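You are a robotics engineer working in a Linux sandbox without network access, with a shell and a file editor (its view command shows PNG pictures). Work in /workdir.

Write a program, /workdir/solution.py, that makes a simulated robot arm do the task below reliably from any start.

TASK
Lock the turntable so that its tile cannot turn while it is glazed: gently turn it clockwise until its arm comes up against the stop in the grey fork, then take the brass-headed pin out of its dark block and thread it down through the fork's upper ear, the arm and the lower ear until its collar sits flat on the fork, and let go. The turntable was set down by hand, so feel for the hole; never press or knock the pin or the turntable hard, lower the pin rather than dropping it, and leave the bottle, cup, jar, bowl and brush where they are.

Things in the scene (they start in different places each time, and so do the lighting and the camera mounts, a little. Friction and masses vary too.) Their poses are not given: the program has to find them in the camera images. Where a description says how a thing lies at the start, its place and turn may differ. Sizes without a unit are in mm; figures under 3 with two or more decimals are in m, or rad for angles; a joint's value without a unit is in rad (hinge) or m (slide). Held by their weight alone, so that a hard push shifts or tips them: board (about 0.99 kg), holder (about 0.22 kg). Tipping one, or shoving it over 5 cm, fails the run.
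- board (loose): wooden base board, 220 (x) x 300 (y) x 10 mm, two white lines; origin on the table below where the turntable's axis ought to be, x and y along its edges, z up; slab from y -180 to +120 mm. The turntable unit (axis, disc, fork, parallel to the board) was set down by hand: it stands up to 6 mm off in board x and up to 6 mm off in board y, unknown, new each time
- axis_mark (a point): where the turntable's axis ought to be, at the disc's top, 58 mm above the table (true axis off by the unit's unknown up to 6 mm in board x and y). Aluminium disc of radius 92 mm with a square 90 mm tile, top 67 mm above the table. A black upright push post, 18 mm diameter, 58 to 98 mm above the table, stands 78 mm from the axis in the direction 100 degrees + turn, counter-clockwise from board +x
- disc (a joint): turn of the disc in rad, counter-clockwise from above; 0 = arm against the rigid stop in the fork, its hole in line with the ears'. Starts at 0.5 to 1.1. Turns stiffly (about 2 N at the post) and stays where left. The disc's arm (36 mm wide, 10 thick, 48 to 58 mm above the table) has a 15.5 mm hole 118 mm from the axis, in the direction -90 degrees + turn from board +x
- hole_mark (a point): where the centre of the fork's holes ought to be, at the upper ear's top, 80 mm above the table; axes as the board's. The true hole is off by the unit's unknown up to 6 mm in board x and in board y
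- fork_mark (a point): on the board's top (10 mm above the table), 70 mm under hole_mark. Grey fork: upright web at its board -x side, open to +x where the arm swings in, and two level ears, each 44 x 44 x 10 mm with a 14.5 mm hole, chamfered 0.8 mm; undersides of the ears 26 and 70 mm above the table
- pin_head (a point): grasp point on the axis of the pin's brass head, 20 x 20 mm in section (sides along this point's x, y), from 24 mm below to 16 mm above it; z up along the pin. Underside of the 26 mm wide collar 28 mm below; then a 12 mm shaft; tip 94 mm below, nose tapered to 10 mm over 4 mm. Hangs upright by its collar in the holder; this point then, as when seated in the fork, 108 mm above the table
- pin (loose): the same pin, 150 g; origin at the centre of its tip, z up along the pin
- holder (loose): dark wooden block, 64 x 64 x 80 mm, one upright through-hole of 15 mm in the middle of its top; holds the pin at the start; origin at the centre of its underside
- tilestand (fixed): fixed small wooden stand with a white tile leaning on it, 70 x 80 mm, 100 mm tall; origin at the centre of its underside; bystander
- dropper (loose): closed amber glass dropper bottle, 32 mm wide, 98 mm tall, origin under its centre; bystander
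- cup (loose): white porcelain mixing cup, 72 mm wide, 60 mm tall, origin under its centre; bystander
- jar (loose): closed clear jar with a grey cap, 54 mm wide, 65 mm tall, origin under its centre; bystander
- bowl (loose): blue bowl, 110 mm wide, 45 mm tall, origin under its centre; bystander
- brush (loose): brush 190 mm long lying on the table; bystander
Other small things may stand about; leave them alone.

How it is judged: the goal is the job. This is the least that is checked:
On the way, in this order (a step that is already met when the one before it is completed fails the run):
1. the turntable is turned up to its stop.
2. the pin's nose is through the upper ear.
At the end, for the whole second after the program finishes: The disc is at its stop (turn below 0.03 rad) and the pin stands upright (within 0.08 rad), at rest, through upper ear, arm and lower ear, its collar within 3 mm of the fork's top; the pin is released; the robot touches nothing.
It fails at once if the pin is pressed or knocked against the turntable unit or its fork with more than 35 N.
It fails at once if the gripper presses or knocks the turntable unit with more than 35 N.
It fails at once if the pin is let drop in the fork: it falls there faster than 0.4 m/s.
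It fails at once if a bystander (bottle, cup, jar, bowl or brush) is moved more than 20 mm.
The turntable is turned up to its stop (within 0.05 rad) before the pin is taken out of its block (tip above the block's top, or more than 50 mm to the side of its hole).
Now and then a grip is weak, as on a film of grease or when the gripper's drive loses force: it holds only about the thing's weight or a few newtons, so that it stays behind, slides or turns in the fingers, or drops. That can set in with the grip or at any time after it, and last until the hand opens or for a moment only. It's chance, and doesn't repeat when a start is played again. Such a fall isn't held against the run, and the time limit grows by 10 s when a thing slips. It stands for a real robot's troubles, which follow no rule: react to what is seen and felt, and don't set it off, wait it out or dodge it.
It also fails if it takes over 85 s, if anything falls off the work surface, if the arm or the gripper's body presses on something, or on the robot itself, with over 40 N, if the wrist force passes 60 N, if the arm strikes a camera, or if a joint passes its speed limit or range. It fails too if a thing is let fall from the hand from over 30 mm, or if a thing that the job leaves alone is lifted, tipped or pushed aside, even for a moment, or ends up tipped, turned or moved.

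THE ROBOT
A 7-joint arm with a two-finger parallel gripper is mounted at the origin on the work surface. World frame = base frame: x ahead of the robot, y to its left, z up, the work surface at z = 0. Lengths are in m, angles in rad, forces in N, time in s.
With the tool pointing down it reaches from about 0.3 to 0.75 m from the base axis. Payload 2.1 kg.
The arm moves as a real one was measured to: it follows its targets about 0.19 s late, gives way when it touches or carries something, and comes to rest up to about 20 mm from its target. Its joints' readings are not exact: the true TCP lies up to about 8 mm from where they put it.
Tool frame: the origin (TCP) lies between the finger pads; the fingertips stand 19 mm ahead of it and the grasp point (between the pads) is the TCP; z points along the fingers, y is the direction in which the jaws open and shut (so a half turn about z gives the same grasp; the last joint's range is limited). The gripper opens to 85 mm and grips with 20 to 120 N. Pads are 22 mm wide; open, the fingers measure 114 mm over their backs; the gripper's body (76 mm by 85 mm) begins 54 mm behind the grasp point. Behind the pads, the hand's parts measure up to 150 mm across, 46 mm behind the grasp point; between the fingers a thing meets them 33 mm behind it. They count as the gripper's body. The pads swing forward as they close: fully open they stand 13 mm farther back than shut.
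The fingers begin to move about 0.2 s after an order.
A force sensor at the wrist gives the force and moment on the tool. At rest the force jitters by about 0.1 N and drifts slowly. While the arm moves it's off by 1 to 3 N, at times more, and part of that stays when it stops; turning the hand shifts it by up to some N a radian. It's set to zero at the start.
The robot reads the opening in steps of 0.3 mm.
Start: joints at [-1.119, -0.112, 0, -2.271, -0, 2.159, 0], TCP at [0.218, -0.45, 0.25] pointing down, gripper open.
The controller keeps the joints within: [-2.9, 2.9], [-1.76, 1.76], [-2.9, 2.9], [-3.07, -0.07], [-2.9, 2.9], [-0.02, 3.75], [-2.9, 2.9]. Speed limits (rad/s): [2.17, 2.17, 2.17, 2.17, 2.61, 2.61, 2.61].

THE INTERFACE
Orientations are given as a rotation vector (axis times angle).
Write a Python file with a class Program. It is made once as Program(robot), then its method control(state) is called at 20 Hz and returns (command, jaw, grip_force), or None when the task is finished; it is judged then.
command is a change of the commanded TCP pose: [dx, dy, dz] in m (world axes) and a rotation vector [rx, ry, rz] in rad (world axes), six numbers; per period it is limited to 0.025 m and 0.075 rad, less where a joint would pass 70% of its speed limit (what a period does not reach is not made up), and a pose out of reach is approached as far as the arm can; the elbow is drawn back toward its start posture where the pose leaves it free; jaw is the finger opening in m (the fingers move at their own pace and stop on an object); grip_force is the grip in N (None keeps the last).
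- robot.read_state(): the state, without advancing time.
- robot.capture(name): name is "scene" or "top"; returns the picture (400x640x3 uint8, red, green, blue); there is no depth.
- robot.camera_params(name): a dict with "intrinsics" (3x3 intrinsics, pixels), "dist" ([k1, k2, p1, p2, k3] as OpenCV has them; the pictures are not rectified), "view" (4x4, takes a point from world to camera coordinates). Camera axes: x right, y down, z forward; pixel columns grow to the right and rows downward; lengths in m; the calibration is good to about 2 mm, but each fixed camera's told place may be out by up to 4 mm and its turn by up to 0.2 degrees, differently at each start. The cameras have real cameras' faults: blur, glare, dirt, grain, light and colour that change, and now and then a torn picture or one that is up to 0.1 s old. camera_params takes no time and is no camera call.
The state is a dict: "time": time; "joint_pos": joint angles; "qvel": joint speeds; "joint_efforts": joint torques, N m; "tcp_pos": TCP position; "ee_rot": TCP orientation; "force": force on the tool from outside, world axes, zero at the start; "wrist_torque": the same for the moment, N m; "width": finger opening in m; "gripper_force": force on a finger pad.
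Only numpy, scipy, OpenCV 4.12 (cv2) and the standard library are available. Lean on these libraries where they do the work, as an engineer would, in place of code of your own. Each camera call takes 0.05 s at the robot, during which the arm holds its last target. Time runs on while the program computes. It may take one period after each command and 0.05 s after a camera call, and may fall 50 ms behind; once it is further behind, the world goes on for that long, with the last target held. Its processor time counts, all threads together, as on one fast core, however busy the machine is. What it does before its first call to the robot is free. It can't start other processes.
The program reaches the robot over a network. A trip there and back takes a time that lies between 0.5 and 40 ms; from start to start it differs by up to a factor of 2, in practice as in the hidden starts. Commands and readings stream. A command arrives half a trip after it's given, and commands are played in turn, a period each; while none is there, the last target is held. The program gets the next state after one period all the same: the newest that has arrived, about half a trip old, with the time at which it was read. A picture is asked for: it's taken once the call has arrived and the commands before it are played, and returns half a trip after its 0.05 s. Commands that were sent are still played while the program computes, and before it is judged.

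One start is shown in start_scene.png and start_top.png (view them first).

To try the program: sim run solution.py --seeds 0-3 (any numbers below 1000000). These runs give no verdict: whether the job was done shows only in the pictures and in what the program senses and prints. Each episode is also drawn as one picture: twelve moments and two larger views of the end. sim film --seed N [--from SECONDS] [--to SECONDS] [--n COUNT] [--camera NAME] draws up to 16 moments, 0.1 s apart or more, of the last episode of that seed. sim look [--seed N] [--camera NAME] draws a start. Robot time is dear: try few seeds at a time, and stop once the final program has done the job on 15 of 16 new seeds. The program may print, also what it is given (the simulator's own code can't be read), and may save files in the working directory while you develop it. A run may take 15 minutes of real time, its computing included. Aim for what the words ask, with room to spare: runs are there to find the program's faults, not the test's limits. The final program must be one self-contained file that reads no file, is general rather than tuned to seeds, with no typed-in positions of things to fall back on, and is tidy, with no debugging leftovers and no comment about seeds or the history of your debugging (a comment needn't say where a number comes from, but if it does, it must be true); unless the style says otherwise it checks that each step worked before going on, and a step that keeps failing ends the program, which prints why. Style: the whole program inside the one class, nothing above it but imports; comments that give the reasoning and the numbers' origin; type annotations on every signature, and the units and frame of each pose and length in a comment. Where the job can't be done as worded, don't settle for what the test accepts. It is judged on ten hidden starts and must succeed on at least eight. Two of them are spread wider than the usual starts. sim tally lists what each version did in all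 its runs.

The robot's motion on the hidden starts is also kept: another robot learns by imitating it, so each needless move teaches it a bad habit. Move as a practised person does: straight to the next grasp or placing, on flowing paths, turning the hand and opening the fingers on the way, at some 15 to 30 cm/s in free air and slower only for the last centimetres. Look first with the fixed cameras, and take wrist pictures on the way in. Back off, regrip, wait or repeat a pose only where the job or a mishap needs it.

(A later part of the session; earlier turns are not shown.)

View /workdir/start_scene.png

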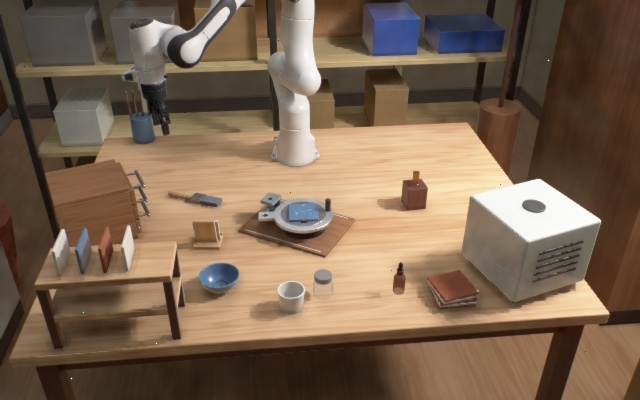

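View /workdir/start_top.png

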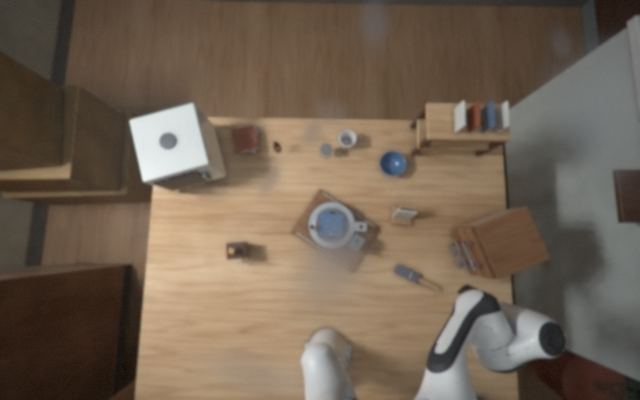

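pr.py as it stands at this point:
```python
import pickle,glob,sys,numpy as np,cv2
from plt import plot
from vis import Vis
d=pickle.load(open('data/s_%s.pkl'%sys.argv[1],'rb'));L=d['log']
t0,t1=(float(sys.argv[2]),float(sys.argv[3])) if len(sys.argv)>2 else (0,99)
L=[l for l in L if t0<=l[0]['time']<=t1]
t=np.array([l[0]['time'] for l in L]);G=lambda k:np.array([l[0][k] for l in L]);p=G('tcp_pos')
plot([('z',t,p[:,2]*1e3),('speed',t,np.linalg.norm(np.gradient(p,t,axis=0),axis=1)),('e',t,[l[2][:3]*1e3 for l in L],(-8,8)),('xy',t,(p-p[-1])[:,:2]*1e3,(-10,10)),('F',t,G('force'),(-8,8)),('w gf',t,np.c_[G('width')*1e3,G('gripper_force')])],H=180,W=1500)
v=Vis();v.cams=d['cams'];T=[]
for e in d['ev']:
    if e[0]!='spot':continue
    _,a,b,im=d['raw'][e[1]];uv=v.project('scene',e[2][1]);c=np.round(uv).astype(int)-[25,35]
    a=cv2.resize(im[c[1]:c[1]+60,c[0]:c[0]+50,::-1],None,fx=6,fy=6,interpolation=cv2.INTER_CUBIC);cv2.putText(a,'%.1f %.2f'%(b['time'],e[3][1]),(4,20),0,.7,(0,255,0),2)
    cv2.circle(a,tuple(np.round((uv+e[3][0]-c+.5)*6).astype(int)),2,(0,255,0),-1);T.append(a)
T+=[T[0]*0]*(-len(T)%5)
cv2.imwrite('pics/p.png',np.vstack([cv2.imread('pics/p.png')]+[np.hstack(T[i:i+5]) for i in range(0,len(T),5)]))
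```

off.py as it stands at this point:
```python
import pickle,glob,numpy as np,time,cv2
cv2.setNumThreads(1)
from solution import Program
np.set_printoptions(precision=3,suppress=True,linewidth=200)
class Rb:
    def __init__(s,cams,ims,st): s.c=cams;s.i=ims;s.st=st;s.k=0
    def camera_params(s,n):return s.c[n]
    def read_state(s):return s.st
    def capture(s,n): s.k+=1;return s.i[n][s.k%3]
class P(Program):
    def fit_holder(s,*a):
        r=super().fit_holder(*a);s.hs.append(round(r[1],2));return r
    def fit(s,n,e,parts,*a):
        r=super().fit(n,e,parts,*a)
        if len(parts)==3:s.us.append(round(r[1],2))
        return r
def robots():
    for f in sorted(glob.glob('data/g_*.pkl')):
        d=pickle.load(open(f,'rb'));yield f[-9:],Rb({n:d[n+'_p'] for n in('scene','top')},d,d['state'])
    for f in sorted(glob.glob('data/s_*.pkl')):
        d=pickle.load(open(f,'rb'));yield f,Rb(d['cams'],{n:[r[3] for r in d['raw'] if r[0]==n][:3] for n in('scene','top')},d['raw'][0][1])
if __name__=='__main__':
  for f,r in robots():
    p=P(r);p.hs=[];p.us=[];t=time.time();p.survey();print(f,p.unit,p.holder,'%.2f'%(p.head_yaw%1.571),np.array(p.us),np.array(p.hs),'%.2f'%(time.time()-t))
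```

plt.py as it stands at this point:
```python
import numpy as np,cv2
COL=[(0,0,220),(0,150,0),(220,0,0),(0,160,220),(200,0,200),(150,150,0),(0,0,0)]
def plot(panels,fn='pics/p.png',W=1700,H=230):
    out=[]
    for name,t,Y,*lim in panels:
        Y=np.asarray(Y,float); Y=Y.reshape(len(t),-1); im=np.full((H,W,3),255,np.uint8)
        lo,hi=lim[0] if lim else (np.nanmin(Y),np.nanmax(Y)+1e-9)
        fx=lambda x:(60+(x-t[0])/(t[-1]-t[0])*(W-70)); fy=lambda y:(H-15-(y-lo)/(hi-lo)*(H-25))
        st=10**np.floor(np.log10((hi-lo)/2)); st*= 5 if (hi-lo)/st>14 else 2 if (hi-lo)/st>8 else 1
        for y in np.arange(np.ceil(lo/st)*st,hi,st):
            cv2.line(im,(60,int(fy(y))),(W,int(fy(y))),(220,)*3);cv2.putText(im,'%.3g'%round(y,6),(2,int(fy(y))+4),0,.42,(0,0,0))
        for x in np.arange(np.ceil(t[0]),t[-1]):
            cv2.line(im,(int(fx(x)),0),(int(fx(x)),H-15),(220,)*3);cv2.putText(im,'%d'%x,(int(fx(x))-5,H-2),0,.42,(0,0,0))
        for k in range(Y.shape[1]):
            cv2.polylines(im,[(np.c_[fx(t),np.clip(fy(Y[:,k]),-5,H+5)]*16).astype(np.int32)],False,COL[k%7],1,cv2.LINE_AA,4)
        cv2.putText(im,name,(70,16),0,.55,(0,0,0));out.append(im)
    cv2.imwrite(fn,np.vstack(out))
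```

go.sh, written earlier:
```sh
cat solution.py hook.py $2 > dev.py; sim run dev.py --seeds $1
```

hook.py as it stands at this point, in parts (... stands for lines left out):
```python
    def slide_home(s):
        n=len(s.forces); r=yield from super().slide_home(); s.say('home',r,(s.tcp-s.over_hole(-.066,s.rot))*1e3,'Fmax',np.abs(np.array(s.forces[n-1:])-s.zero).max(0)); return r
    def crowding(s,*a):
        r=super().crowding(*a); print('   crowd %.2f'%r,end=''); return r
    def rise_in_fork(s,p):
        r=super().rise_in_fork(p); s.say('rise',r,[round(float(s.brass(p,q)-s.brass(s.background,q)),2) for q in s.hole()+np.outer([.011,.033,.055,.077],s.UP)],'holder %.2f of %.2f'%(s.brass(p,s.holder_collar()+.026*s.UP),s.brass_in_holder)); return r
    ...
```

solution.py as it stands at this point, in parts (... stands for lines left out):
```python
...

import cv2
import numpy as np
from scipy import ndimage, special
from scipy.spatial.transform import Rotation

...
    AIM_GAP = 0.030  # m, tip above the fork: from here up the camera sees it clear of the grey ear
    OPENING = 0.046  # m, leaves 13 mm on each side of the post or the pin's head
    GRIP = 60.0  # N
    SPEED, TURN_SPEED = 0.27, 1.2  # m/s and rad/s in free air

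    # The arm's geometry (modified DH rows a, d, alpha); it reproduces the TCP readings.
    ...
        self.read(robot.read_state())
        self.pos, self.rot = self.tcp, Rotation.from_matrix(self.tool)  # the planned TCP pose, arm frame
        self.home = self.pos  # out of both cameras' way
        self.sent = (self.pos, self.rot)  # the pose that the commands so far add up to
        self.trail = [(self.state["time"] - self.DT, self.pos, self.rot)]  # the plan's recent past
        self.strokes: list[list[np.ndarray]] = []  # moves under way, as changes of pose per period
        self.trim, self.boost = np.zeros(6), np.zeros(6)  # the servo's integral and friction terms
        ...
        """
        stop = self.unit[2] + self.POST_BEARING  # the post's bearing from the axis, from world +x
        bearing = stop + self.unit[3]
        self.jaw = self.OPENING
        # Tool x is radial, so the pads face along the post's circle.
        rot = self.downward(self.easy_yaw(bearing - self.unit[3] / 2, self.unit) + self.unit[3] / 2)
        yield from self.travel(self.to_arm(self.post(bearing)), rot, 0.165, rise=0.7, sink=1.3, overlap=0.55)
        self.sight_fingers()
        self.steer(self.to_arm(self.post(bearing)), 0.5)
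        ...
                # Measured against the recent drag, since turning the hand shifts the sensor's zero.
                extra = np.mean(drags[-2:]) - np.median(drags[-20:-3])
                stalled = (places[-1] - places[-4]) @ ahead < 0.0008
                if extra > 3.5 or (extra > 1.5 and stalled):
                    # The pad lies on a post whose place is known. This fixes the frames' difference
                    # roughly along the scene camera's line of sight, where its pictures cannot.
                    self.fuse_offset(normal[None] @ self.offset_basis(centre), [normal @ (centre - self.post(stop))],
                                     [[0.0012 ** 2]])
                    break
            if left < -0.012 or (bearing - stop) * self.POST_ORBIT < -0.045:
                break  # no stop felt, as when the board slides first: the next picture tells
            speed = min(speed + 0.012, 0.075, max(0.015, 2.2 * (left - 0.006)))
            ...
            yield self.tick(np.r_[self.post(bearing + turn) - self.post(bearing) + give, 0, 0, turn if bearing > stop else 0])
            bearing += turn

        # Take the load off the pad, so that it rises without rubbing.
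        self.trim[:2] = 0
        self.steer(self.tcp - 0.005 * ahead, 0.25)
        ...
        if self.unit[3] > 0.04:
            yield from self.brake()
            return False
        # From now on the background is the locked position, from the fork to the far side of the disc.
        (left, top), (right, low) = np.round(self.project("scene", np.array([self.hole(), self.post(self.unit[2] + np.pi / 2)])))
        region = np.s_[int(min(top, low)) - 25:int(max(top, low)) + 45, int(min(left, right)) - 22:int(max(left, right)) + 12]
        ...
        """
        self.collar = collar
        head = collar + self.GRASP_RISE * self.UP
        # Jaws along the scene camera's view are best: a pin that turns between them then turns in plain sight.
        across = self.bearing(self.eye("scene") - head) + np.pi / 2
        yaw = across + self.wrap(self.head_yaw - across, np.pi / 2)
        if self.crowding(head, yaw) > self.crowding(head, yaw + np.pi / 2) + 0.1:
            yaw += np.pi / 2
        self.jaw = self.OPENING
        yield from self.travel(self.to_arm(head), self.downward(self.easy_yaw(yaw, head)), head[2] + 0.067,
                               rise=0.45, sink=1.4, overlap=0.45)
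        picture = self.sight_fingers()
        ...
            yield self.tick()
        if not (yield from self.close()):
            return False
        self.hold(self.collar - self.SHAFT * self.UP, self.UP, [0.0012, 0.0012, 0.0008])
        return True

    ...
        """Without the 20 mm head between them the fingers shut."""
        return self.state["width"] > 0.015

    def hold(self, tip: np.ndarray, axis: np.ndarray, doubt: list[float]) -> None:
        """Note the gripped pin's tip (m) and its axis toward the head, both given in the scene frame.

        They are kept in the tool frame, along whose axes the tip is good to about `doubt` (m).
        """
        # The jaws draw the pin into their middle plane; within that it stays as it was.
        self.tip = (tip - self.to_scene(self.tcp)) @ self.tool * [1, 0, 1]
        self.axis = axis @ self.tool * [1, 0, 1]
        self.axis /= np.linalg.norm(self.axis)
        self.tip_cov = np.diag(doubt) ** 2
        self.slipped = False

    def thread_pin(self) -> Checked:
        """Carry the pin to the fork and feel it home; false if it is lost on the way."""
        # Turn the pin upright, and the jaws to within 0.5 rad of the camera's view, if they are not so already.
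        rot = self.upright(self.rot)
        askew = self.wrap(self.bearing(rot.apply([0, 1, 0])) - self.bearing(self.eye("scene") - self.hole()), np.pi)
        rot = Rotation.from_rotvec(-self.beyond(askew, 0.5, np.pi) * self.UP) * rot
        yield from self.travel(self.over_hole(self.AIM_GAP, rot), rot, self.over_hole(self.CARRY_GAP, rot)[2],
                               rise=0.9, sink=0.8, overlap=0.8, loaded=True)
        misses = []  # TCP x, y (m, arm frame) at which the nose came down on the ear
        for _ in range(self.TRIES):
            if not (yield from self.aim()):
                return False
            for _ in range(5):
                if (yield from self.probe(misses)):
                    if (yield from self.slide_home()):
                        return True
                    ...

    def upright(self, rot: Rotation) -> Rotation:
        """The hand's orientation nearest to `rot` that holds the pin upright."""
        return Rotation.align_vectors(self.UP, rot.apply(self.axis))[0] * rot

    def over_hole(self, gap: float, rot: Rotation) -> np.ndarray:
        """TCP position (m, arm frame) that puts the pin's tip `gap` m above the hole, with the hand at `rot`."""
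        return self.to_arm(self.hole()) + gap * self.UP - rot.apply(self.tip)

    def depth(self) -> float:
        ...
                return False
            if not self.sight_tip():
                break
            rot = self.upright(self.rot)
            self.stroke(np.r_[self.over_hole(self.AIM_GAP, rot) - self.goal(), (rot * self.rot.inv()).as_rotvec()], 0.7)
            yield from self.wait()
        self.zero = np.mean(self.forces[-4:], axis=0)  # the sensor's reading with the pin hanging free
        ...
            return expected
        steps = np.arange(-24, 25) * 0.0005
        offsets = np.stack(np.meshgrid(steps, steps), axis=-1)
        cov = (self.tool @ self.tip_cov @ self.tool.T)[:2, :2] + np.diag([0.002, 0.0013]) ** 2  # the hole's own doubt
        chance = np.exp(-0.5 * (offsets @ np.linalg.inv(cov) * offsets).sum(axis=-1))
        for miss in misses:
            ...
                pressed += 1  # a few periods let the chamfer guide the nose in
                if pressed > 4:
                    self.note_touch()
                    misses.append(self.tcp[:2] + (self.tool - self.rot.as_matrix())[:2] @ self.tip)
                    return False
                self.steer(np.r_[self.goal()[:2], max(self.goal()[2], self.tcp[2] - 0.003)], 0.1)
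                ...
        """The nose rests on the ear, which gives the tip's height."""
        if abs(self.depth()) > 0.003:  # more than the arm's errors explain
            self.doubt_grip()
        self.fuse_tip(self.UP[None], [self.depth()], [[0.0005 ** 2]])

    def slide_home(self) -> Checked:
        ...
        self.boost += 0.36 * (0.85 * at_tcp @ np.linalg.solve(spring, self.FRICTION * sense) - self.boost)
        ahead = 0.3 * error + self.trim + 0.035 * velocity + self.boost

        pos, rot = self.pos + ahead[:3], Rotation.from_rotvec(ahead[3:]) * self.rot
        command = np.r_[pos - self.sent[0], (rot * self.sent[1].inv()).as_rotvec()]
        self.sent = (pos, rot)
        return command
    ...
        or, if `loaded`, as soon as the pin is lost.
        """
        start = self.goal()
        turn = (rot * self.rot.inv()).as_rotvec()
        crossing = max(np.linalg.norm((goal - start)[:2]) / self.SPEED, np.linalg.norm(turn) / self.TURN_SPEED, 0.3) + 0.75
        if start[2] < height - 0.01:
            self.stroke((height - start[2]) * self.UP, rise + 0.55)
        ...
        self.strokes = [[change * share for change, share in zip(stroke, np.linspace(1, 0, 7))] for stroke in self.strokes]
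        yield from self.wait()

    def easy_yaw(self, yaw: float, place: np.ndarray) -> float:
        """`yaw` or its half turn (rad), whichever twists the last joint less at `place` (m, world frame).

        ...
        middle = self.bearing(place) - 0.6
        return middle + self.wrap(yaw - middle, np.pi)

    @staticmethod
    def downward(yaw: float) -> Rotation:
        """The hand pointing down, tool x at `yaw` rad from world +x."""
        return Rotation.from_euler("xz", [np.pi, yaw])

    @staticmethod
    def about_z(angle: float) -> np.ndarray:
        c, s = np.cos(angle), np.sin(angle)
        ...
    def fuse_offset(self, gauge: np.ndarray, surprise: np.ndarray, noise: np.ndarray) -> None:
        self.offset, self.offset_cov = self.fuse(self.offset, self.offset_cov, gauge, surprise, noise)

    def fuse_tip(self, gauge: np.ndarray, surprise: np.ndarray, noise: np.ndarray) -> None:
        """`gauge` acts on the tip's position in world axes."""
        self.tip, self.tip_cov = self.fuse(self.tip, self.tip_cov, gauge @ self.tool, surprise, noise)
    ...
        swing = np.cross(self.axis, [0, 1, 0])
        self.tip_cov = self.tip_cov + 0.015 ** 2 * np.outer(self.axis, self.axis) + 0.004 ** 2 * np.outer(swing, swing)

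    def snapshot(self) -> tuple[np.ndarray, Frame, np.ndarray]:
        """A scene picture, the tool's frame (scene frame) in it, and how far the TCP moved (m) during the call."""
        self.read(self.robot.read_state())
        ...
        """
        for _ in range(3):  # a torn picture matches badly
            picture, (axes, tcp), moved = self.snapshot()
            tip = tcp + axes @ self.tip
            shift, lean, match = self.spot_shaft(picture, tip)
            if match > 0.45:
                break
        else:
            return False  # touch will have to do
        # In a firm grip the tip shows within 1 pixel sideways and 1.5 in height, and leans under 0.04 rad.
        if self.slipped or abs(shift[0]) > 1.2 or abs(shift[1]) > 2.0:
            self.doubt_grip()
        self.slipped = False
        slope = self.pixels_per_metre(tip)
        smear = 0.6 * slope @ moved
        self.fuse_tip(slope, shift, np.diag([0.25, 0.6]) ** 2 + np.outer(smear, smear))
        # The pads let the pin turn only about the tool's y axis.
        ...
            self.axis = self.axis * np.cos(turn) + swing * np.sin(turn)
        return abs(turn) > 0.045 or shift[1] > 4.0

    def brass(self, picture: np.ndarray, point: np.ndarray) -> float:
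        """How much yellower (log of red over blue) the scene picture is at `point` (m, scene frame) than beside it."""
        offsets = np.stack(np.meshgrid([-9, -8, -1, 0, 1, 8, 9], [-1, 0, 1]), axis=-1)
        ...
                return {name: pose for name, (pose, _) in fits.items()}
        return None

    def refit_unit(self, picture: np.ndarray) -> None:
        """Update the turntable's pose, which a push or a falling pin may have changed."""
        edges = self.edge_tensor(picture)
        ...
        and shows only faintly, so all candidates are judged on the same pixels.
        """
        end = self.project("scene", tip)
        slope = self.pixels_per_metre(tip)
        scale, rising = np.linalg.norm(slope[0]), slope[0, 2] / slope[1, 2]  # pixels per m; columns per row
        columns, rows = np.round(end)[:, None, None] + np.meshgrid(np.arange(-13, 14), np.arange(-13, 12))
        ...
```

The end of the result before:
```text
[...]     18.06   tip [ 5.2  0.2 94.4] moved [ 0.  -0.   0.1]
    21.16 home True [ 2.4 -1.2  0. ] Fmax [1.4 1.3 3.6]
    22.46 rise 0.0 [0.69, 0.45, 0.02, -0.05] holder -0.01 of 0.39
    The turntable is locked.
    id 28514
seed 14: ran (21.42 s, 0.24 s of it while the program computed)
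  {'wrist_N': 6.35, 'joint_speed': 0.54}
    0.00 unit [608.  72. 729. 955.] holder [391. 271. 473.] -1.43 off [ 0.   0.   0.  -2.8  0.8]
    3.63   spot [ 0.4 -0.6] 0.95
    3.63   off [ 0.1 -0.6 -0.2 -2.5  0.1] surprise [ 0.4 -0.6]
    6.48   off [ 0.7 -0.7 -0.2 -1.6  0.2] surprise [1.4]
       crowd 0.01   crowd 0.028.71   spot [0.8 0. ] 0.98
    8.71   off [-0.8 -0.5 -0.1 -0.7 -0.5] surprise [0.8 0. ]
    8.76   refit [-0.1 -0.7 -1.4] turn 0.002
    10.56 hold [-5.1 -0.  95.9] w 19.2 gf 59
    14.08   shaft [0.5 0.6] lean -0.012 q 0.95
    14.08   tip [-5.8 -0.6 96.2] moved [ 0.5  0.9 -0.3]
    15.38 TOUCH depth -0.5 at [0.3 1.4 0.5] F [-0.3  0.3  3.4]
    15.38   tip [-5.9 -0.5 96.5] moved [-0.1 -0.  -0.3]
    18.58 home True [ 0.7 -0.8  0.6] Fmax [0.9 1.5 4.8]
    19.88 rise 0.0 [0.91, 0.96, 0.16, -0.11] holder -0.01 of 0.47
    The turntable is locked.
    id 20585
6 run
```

```bash
cd /workdir; python3 pr.py 33076 6 20; cp pics/p.png pics/p1.png; python3 pr.py 9560 5 21; cat > t13.py <<'E'
import pickle,numpy as np,sys
from off import *
from plt import plot
PP=[]
for k in sys.argv[1:]:
    d=pickle.load(open('data/s_%s.pkl'%k,'rb'));p=Program(Rb(d['cams'],None,d['raw'][0][1]));L=d['log'];t=np.array([l[0]['time'] for l in L])
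    Z=np.array([p.joint_frames(l[0]['joint_pos'])[-1][:3,2] for l in L]);PP+=[('tool z '+k,t,Z[:,:2],(-.06,.06)),('q',t,[l[0]['joint_pos'] for l in L])]
plot(PP,'pics/z.png')
E
python3 t13.py 9560 33076 20585
```

View /workdir/pics/p1.png

View /workdir/pics/p.png

View /workdir/pics/z.png

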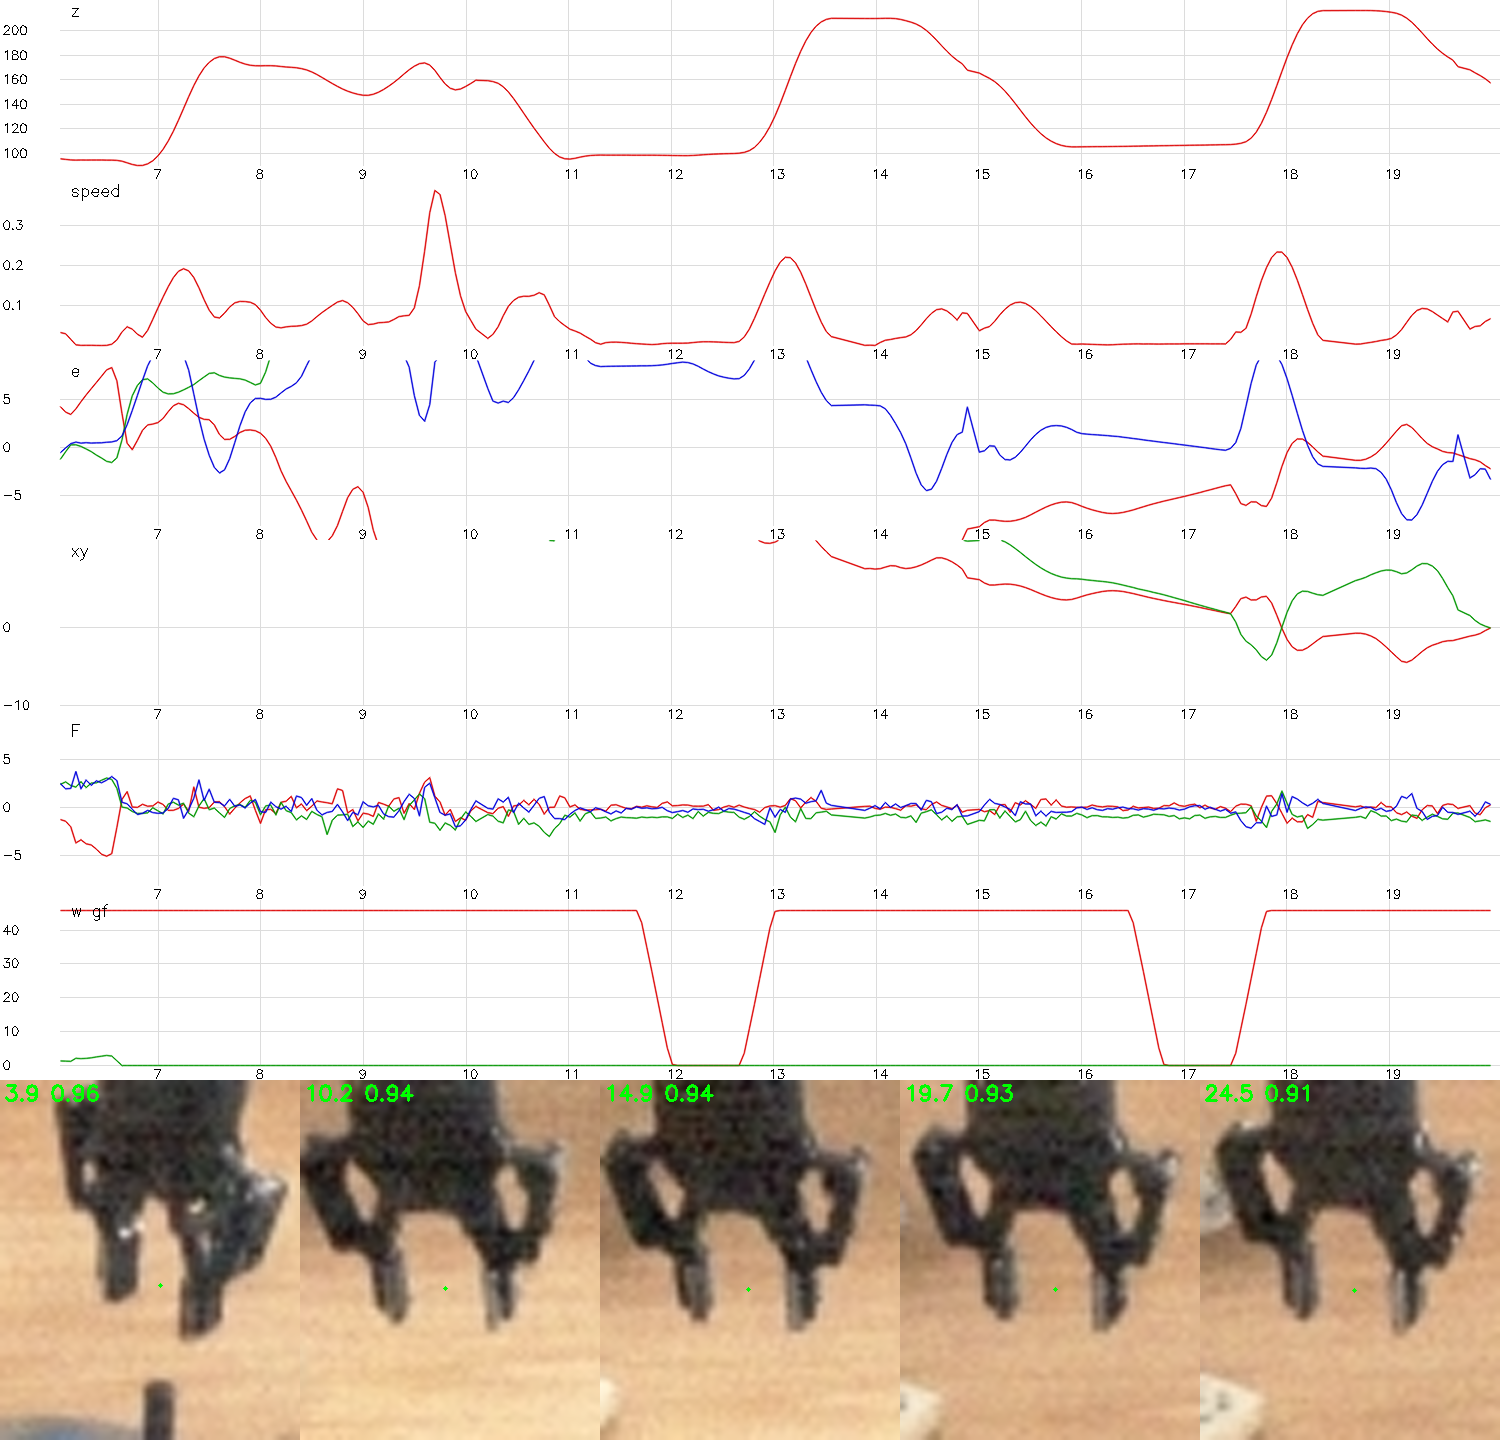

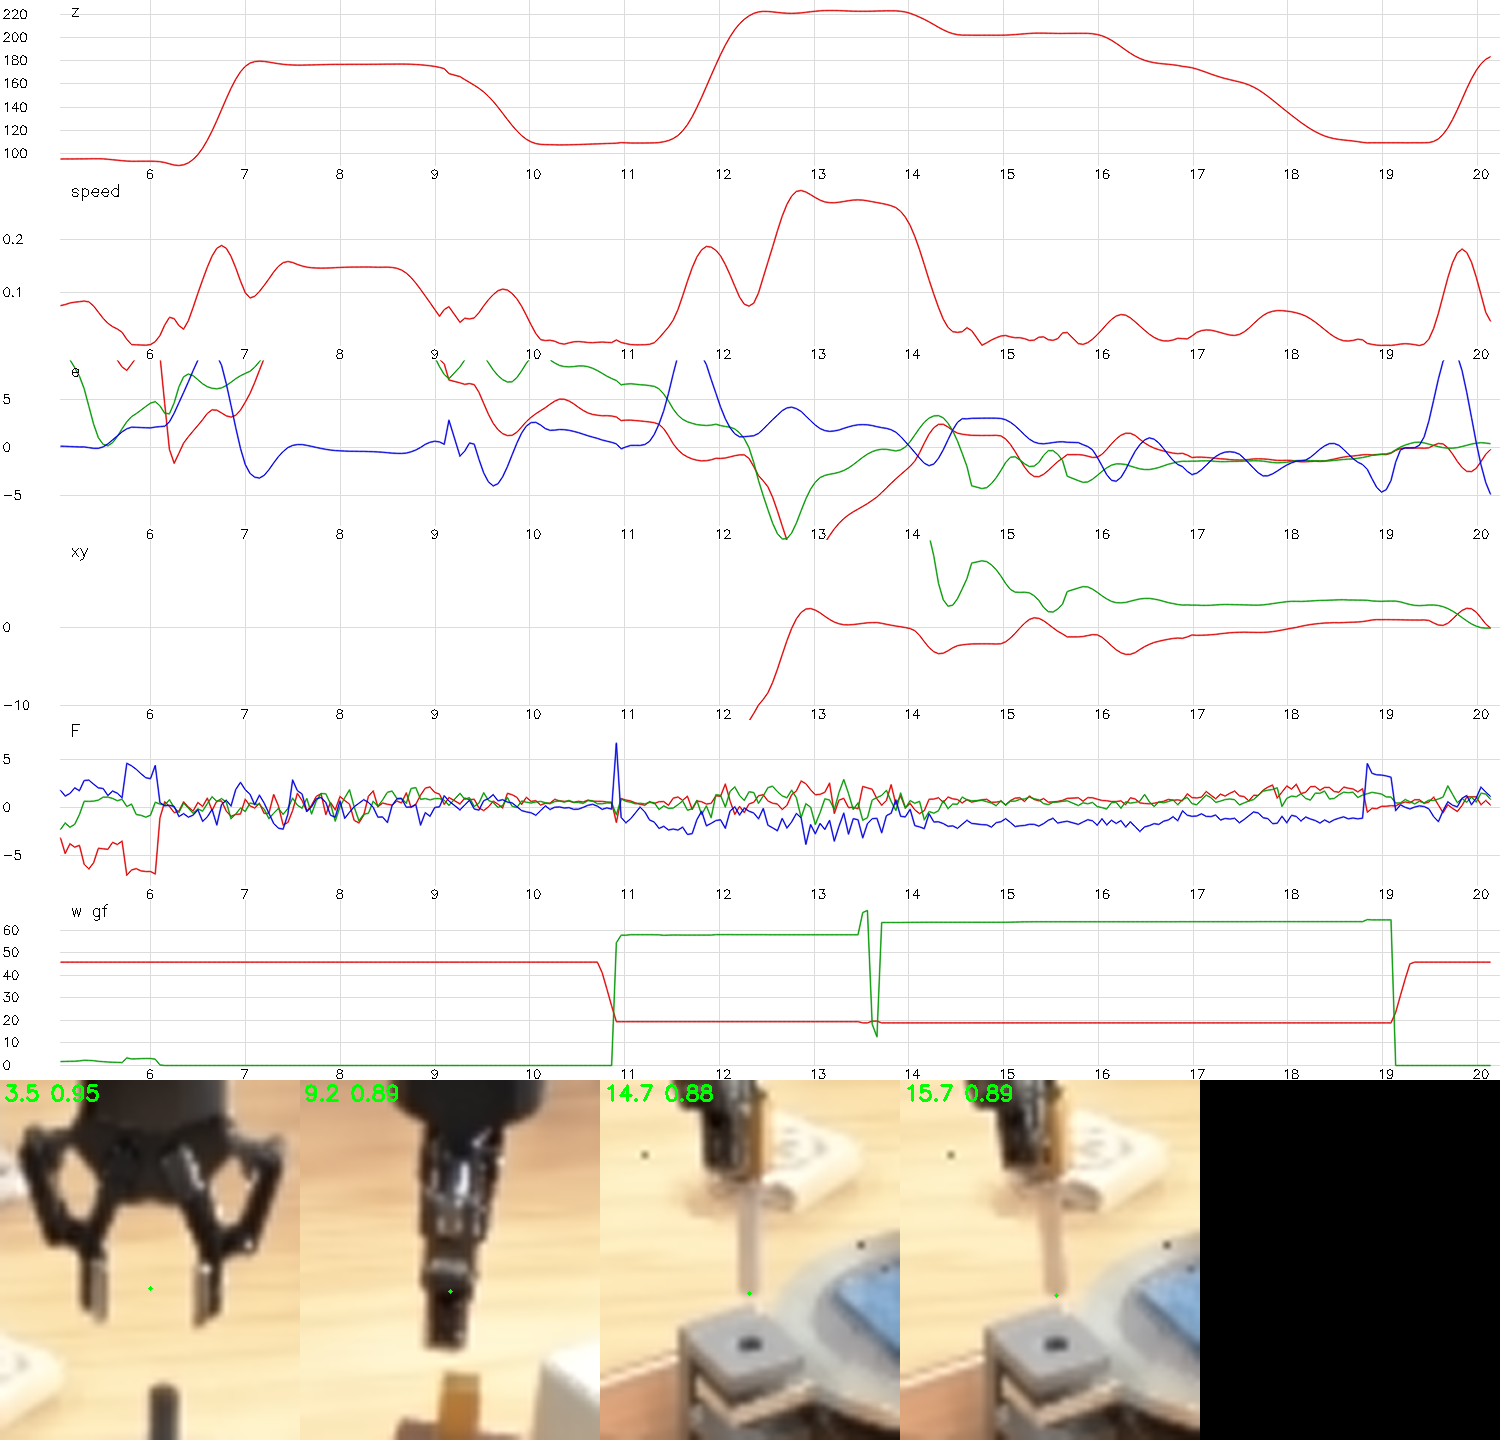

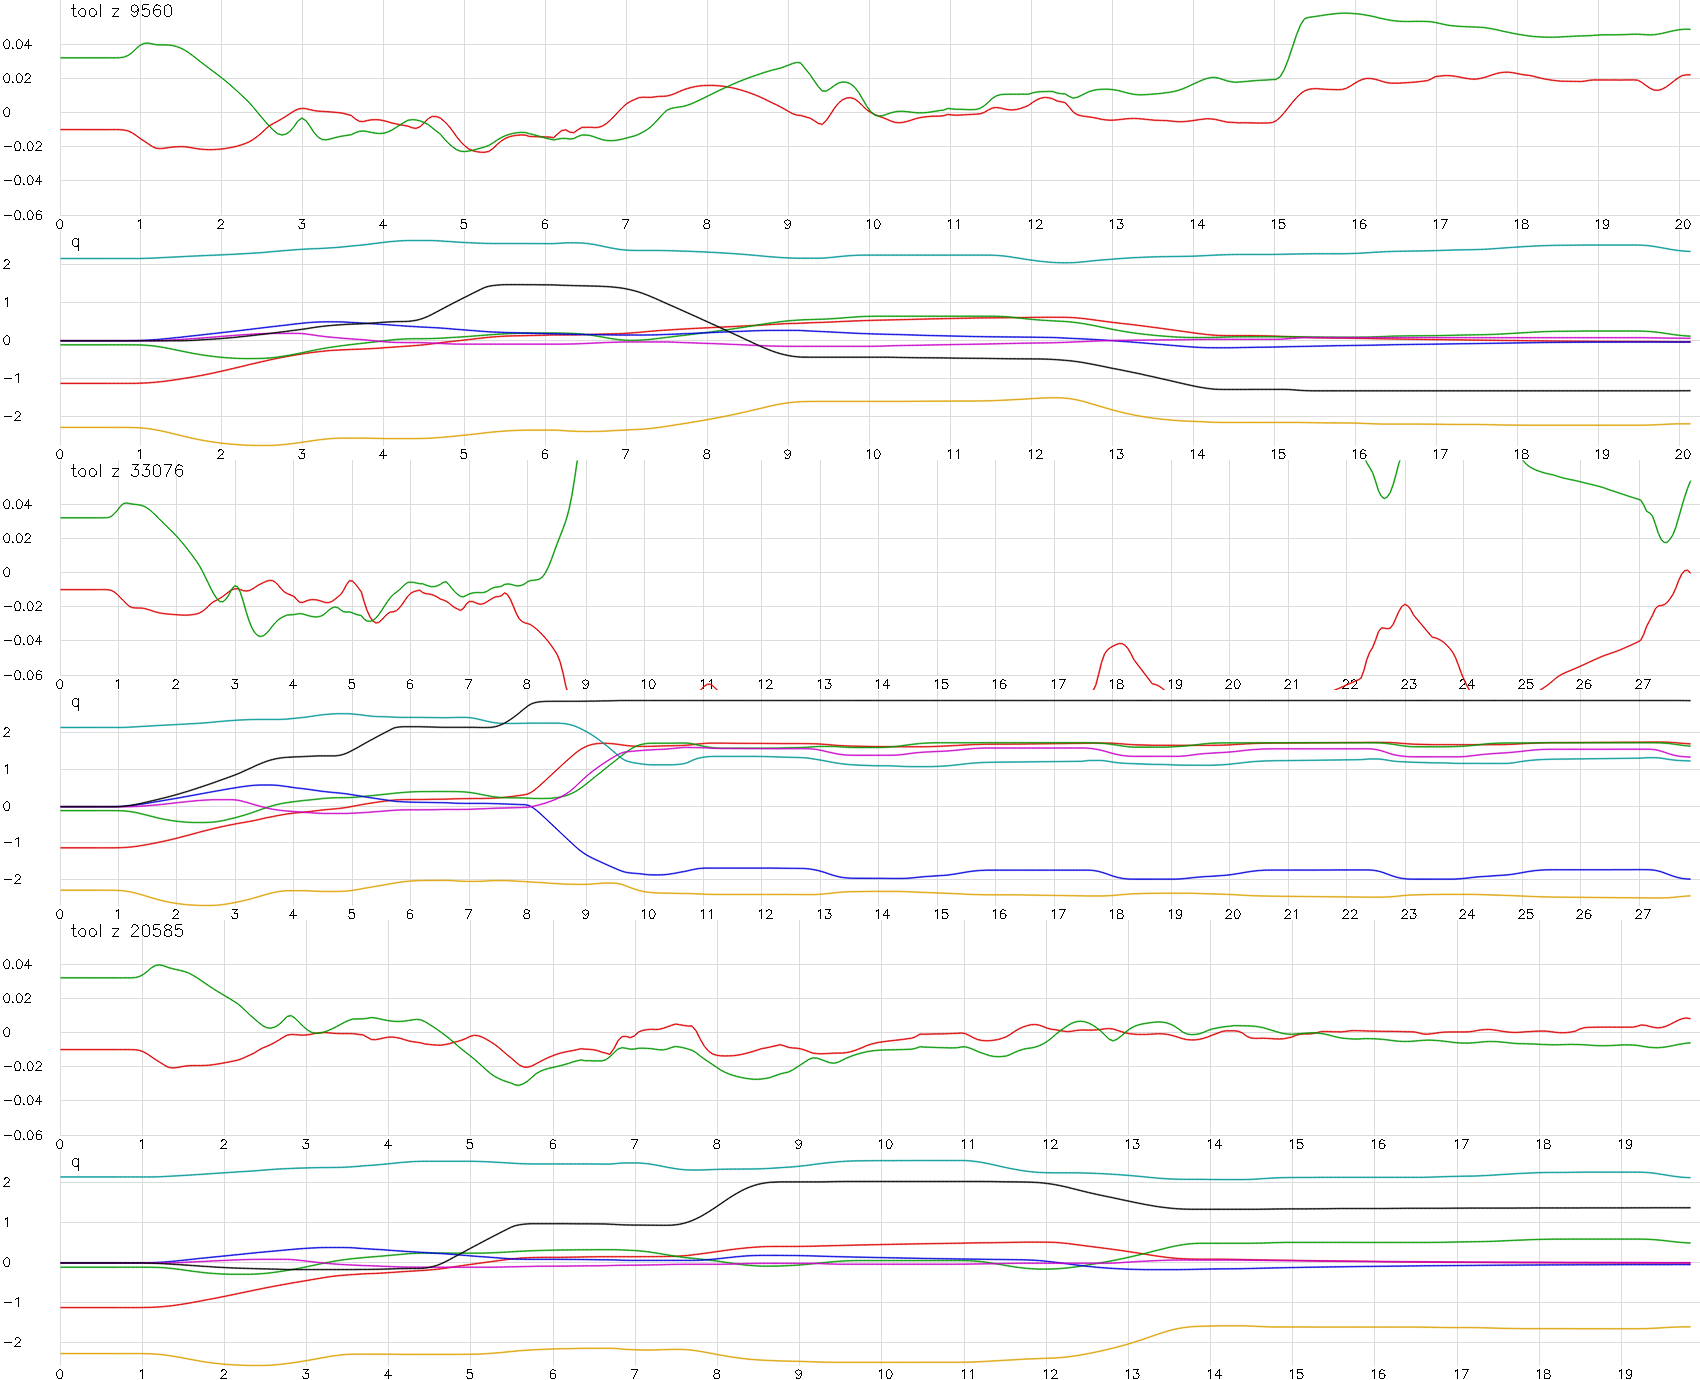

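```bash
cd /workdir; rm data/s_*.pkl; cat > ed.py <<'E'
s=open('solution.py').read()
def cut(a,b,new):
    global s
    i=s.index(a);j=s.index(b,i);s=s[:i]+new+s[j:]
def rep(a,b):
    global s
    assert s.count(a)==1,(a,s.count(a));s=s.replace(a,b)
def save(): open('solution.py','w').write(s)
E
python3 - <<'E'
from ed import *
rep('''        self.sent = (self.pos, self.rot)  # the pose that the commands so far add up to
''','''        # The pose that the commands so far add up to, as the robot reads poses.
        self.sent = (np.array(self.state["tcp_pos"]), Rotation.from_rotvec(self.state["ee_rot"]))
''')
rep('''        pos, rot = self.pos + ahead[:3], Rotation.from_rotvec(ahead[3:]) * self.rot
''','''        # The robot's controller goes by its own readings, so their errors are put back in.
        pos = self.pos + ahead[:3] + state["tcp_pos"] - self.tcp
        rot = Rotation.from_rotvec(state["ee_rot"]) * undo * Rotation.from_rotvec(ahead[3:]) * self.rot
''')
cut("    def easy_yaw(","    @staticmethod\n    def downward",'''    def twist(self, yaw: float, place: np.ndarray) -> float:
        """Roughly the last joint's angle (rad) for a downward hand with `yaw` at `place` (m, world frame)."""
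        return self.wrap(self.bearing(place) - yaw, 2 * np.pi)

    def turn_to(self, rot: Rotation, place: np.ndarray) -> np.ndarray:
        """Rotation vector (world axes) that takes the hand to `rot` at `place`, the way round that the last joint allows."""
        turn = (rot * self.rot.inv()).as_rotvec()
        if abs(self.state["joint_pos"][6] + self.bearing(place) - self.bearing(self.tcp) - turn[2]) > np.pi:
            turn *= 1 - 2 * np.pi / np.linalg.norm(turn)
        return turn

''')
rep("turn = (rot * self.rot.inv()).as_rotvec()\n        crossing","turn = self.turn_to(rot, goal)\n        crossing")
rep('''        rot = self.downward(self.easy_yaw(bearing - self.unit[3] / 2, self.unit) + self.unit[3] / 2)
''','''        # Of the two ways round, take the one that turns the hand least on the way there, if the wrist allows.
        fits = self.bearing(self.post(stop)) - (stop - np.pi) < self.MOST_TWIST
        rot = self.downward(bearing - np.pi * fits)
''')
cut("                if extra > 3.5 or","            if left < -0.012",'''                if extra > 3.5 or (extra > 1.5 and stalled):
                    break
''')
rep('''        # Take the load off the pad,''','''        self.post_contact = (normal, self.to_arm(centre))
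        # Take the load off the pad,''')
rep('''        # From now on the background''','''        # The pad lay on the post, which has now been seen. This fixes the frames' difference roughly
        # along the scene camera's line of sight, where its pictures cannot.
        normal, felt = self.post_contact
        surprise = normal @ (felt - self.to_arm(self.post(self.unit[2] + self.unit[3] + self.POST_BEARING)))
        if abs(surprise) < 0.012:
            self.fuse_offset(normal[None] @ self.offset_basis(felt), [surprise], [[0.0012 ** 2]])
            self.steer(self.to_arm(self.collar + self.GRASP_RISE * self.UP), 0.5)
        # From now on the background''')
cut("        # Jaws along the scene camera's view are best","        self.jaw = self.OPENING\n        yield from self.travel(self.to_arm(head)",'''        # Of the four ways to grip the square head, take one that the wrist allows, that keeps the
        # knuckles off whatever stands near, and that needs little turning now and on the way to the fork.
        yaws = [yaw for yaw in self.head_yaw + np.arange(4) * np.pi / 2 if abs(self.twist(yaw, head)) < self.MOST_TWIST]
        costs = [np.linalg.norm(self.turn_to(self.downward(yaw), head)) + 0.7 * abs(self.askew(self.downward(yaw)))
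                 + 25 * max(self.crowding(head, yaw) - 0.08, 0) for yaw in yaws]
        yaw = yaws[np.argmin(costs)]
''')
rep("self.downward(self.easy_yaw(yaw, head))","self.downward(yaw)")
cut("    def hold(","    def thread_pin",'''    def hold(self, tip: np.ndarray, axis: np.ndarray, doubt: list[float]) -> None:
        """Start the estimate of how the pin lies in the hand from its tip (m) and axis, both in the scene frame.

        self.pin holds the tip (m, tool frame) and the angle (rad) by which the head leans from the
        tool's -z toward its x; `doubt` is the spread of those four.
        """
        # The jaws draw the pin into their middle plane; within that it stays as it was.
        axis = axis @ self.tool
        self.pin = np.r_[(tip - self.to_scene(self.tcp)) @ self.tool * [1, 0, 1], np.arctan2(axis[0], -axis[2])]
        self.pin_cov = np.diag(doubt) ** 2
        self.slipped = False

    def pin_axes(self) -> tuple[np.ndarray, np.ndarray]:
        """The pin's direction from tip to head (tool frame), and how that changes per rad of its lean."""
        c, s = np.cos(self.pin[3]), np.sin(self.pin[3])
        return np.array([s, 0, -c]), np.array([c, 0, s])

    def askew(self, rot: Rotation) -> float:
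        """The turn (rad) that would bring the jaws within 0.5 rad of the scene camera's line of sight to the fork.

        Held so, a pin that swings between the pads swings in plain view.
        """
        view = self.bearing(self.eye("scene") - self.hole())
        return self.beyond(self.wrap(view - self.bearing(rot.apply([0, 1, 0])), np.pi), 0.5, np.pi)

''')
cut("        # Turn the pin upright, and the jaws","        yield from self.travel(self.over_hole",'''        rot = self.upright(self.rot)
        rot = Rotation.from_rotvec(self.askew(rot) * self.UP) * rot
''')
rep("[0.0012, 0.0012, 0.0008])","[0.0012, 0.0012, 0.0008, 0.008])")
rep("rot.apply(self.axis))[0]","rot.apply(self.pin_axes()[0]))[0]")
rep("rot.apply(self.tip)","rot.apply(self.pin[:3])")
rep("self.tool @ self.tip_cov @ self.tool.T","self.tool @ self.pin_cov[:3, :3] @ self.tool.T")
rep("[:2] @ self.tip)","[:2] @ self.pin[:3])")
rep("self.fuse_tip(self.UP[None], [self.depth()], [[0.0005 ** 2]])","self.fuse_pin(np.r_[self.tool[2], 0][None], [self.depth()], [[0.0005 ** 2]])")
cut("    def fuse_tip(","    def snapshot(",'''    def fuse_pin(self, gauge: np.ndarray, surprise: np.ndarray, noise: np.ndarray) -> None:
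        self.pin, self.pin_cov = self.fuse(self.pin, self.pin_cov, gauge, surprise, noise)

    def doubt_grip(self) -> None:
        """Allow for the pin having slid along the fingers, and swung about the pads, 95 mm from its tip."""
        axis, swing = self.pin_axes()
        for change in (np.r_[0.015 * axis, 0], 0.04 * np.r_[-0.095 * swing, 1]):
            self.pin_cov = self.pin_cov + np.outer(change, change)

''')
rep("tip = tcp + axes @ self.tip","tip = tcp + axes @ self.pin[:3]")
cut("        slope = self.pixels_per_metre(tip)\n        smear","    def brass(",'''        slope = self.pixels_per_metre(tip) @ axes
        rightward = slope[0] / np.linalg.norm(slope[0])
        rightward = rightward - axes[2] * (rightward @ axes[2])  # level, in the tool frame
        axis, swing = self.pin_axes()
        smear = np.r_[0.6 * slope @ (moved @ axes), 0]
        self.fuse_pin(linalg.block_diag(slope, rightward @ swing), np.r_[shift, lean - rightward @ axis],
                      np.diag([0.25, 0.6, 0.022]) ** 2 + np.outer(smear, smear))
        # Through all three holes the pin has room to lean by 0.046 rad.
        return np.linalg.norm(self.rot.apply(self.pin_axes()[0])[:2]) > 0.03 or shift[1] > 4.0

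''')
rep("from scipy import ndimage, special","from scipy import linalg, ndimage, special")
rep("    SPEED, TURN_SPEED","    MOST_TWIST = 2.6  # rad of the last joint's 2.9\n    SPEED, TURN_SPEED")
rep("shows within 1 pixel sideways and 1.5 in height, and leans under 0.04 rad.","shows within about 1 pixel sideways and 1.5 in height.")
save()
h=open('hook.py').read()
i=h.index("    def fuse_tip(");j=h.index("    def refit_unit")
h=h[:i]+'''    def fuse_pin(s,*a):
        t=s.pin; super().fuse_pin(*a); s.say('  pin',s.pin*1e3,'moved',s.rot.apply((s.pin-t)[:3])*1e3)
'''+h[j:]
h=h.replace("s.tip*1e3","s.pin*1e3").replace("print('   crowd %.2f'%r,end='')","r>.08 and print('   crowd %.2f'%r)")
open('hook.py','w').write(h)
E
cat > drop.py <<'E'

Logged = Program
class Program(Logged):
    DROP = {0: 1.9}
    def hold(s,*a):
        super().hold(*a)
        if not hasattr(s,'t_drop'): s.t_drop=s.state['time']+DROP_AT
    def control(s,st):
        r=super().control(st)
        if r is not None and 0<st['time']-getattr(s,'t_drop',1e9)<.3: return r[0],.03,r[2]
        return r
E
bash go.sh 0,8,12,17,18,19
```

```text
seed 0: ran (19.43 s, 0.2 s of it while the program computed)
  {'wrist_N': 6.28, 'joint_speed': 0.35}
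    0.00 unit [ 530.  121. -379.  857.] holder [401. 386. 253.] -1.49 off [ 0.   0.   0.  14.8 -1.6]
    3.95   spot [ 1.4 -0.8] 0.97
    3.95   off [-0.6 -1.7 -0.4 14.8 -3.8] surprise [ 1.4 -0.8]
    8.72   spot [ 0.8 -0.4] 0.97
    8.72   off [-2.2 -1.4 -1.5 15.3 -4.3] surprise [ 0.8 -0.4]
    8.77   refit [-0.5 -0.   4. ] turn -0.022
    8.77   off [-2.3 -1.3 -1.7 14.8 -4.1] surprise [-0.9]
    10.07 hold [-2.4 -0.  93.8  4.5] w 19.2 gf 59
    13.48   shaft [-1.  -0.4] lean 0.013 q 0.82
    13.48   pin [-0.6  0.6 93.6  3.4] moved [-0.4 -1.8  0.2]
    16.63 home True [ 1.5 -0.  -0.5] Fmax [1.5 0.9 6. ]
    17.93 rise 0.0 [0.76, 0.37, 0.06, -0.04] holder -0.03 of 0.53
    The turntable is locked.
    id 33076
seed 8: ran (20.26 s, 0.21 s of it while the program computed)
  {'wrist_N': 7.46, 'joint_speed': 0.42}
    0.00 unit [527.  97. 380. 791.] holder [ 555.  450. 1068.] -0.37 off [  0.    0.    0.  -12.1   0.8]
    3.59   spot [-0.2 -0.4] 0.91
    3.59   off [  0.3   0.1  -0.2 -11.7   1. ] surprise [-0.2 -0.4]
       crowd 0.15
       crowd 0.15
    9.16   spot [-0.4  0.4] 0.90
    9.16   off [  1.    0.    0.4 -11.8   1.2] surprise [-0.4  0.4]
    9.21   refit [-1.8 -0.8 12.1] turn 0.012
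    9.21   off [  1.    0.1   0.3 -12.2   1.3] surprise [-0.5]
    10.46 hold [ 1.1  0.  93.2 -2.3] w 19.2 gf 59
    14.12   shaft [0. 0.] lean 0.013 q 0.95
    14.12   pin [ 1.1  0.  93.2 -0.8] moved [ 0. -0. -0.]
    17.47 home True [ 0.7  1.2 -1.6] Fmax [1.7 1.4 9.2]
    18.77 rise 0.0 [0.94, 0.7, 0.01, -0.27] holder -0.02 of 0.80
    The turntable is locked.
    id 9560
seed 12: ran (28.47 s, 0.28 s of it while the program computed)
  {'wrist_N': 6.71, 'joint_speed': 0.4}
    0.00 unit [551. 105. 117. 910.] holder [458. 397. -28.] -0.32 off [  0.    0.    0.  -11.4   1.8]
    3.77   spot [0.4 0.2] 0.91
    3.77   off [ -0.3  -0.4   0.1 -11.7   1.2] surprise [0.4 0.2]
    8.43   spot [-0.4  1. ] 0.95
    8.43   off [  0.4  -0.2   1.5 -12.9   1.5] surprise [-0.4  1. ]
    8.48   refit [-2.   0.5  1.4] turn -0.020
    8.48   off [  0.2  -0.1   1.2 -13.9   1.7] surprise [-1.6]
    9.78 hold [-0.9 -0.  93.8  5.5] w 19.2 gf 60
    13.30   shaft [1.3 0.4] lean 0.015 q 0.85
    13.30   pin [-3.8 -0.5 95.8 22.6] moved [-0.7  2.9 -2. ]
    14.80 TOUCH depth 2.8 at [ 0.1  0.1 -2.8] F [-1.  -0.   4.9]
    14.80   pin [-3.4 -1.  93.1 19.7] moved [ 0.6 -0.2  2.7]
    16.10 TOUCH depth 0.0 at [-1.5  1.3 -0. ] F [-0.9  0.2  3.7]
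    16.10   pin [-3.4 -1.  93.1 19.7] moved [ 0. -0.  0.]
    17.45 TOUCH depth -0.0 at [-2.8 -0.6  0. ] F [-0.6  0.5  3.2]
    17.45   pin [-3.4 -1.  93.1 19.7] moved [-0.  0. -0.]
    18.85 TOUCH depth 0.2 at [ 2.2 -0.7 -0.2] F [-0.4  0.1  3.6]
    18.85   pin [-3.4 -1.  93.1 19.6] moved [ 0.  -0.   0.1]
    20.10 TOUCH depth 0.2 at [ 1.1 -2.5 -0.2] F [-0.3  0.5  2.8]
    20.10   pin [-3.4 -1.1 93.  19.6] moved [ 0. -0.  0.]
    21.22   shaft [ 0.5 -0.2] lean 0.028 q 0.86
    21.22   pin [-4.3 -1.4 92.5 17.4] moved [-0.   1.   0.6]
    22.57 TOUCH depth -0.6 at [-1.6 -2.1  0.6] F [-0.8  0.4  4.4]
    22.57   pin [-4.4 -1.3 93.1 17.8] moved [-0.1  0.  -0.6]
    25.67 home True [ 5.  -0.9  0. ] Fmax [1.5 1.6 4.1]
    26.97 rise 0.0 [0.59, 0.18, 0.01, -0.08] holder -0.02 of 0.39
    The turntable is locked.
    id 28514
seed 17: ran (20.93 s, 0.25 s of it while the program computed)
  {'wrist_N': 6.56, 'joint_speed': 0.39}
    0.00 unit [624.   1. 174. 765.] holder [ 420.  283. 1133.] -0.79 off [  0.    0.    0.  -10.3   4.2]
    3.58   spot [ 0.4 -1.2] 0.96
    3.58   off [ 0.4 -0.6 -0.5 -9.6  3.6] surprise [ 0.4 -1.2]
    8.54   spot [ 0.  -0.2] 0.96
    8.54   off [ 0.4 -0.7 -0.7 -9.3  3.6] surprise [ 0.  -0.2]
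    8.59   refit [-0.7  0.1  5.8] turn -0.004
    8.59   off [ 0.6 -0.6 -0.4 -8.5  3.3] surprise [1.2]
    9.89 hold [-0.4 -0.  94.5  1.3] w 19.2 gf 58
    13.57   shaft [0.6 0.4] lean 0.013 q 0.95
    13.57   pin [-1.2 -0.8 94.7 -0.2] moved [ 0.3  1.1 -0.2]
    14.92 TOUCH depth -0.0 at [0.7 0.8 0. ] F [-0.4  0.5  4.1]
    14.92   pin [-1.2 -0.8 94.7 -0.2] moved [-0. -0. -0.]
    18.07 home True [ 0.8 -0.6  0.3] Fmax [1.7 0.9 5.9]
    19.37 rise 0.0 [0.79, 0.52, 0.05, -0.0] holder 0.00 of 0.77
    The turntable is locked.
    id 49418
seed 18: ran (20.22 s, 0.28 s of it while the program computed)
  {'wrist_N': 7.17, 'joint_speed': 0.44}
    0.00 unit [ 452.  -14. -293.  910.] holder [529. 409.  31.] -1.39 off [  0.    0.    0.  -10.2  -1.8]
    3.43   spot [ 1.2 -0.2] 0.96
    3.43   off [ -0.3  -1.5  -0.1 -10.4  -3.7] surprise [ 1.2 -0.2]
    8.57   spot [0.  0.8] 0.98
    8.57   off [ -0.2  -1.3   0.5 -10.9  -3.6] surprise [0.  0.8]
    8.62   refit [-1.5  0.5 10.5] turn -0.002
    8.62   off [ -0.3  -1.3   0.5 -11.1  -3.6] surprise [-0.3]
    10.12 hold [-2.  -0.  92.6  6.4] w 19.2 gf 59
    14.14   shaft [ 1.1 -0.4] lean 0.000 q 0.96
    14.14   pin [-4.3 -0.3 92.5  6.5] moved [-0.1  2.3  0.1]
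    17.39 home True [ 2.  -0.4 -1.7] Fmax [1.9 1.6 4.9]
    18.69 rise 0.0 [0.68, 0.31, -0.02, -0.21] holder -0.02 of 0.33
    The turntable is locked.
    id 40665
seed 19: ran (19.12 s, 0.21 s of it while the program computed)
  {'wrist_N': 6.54, 'joint_speed': 0.39}
    0.00 unit [ 551.  -17. -503.  974.] holder [ 594. -334.  520.] -0.53 off [0.  0.  0.  6.6 2.4]
    3.49   spot [ 1.4 -0.2] 0.97
    3.49   off [-0.3 -1.7 -0.1  6.4  0.3] surprise [ 1.4 -0.2]
    8.96   spot [-1.2  0.2] 0.93
    8.96   off [-2.7 -1.2 -0.8  6.   1.1] surprise [-1.2  0.2]
    9.01   refit [-0.1 -0.1  0.8] turn 0.003
    9.01   off [-2.6 -1.6 -0.3  7.8  1.4] surprise [2.5]
    10.31 hold [ 0.8 -0.  93.8 -4.3] w 19.2 gf 59
    13.12   shaft [ 0.  -0.4] lean 0.013 q 0.98
    13.12   pin [ 0.9  0.2 93.6 -5.4] moved [-0.2  0.   0.2]
    16.32 home True [ 0.6  0.2 -1.3] Fmax [2.9 1.1 8.3]
    17.62 rise 0.0 [0.87, 0.6, 0.02, -0.03] holder -0.06 of 0.65
    The turntable is locked.
    id 28341
6 run
```

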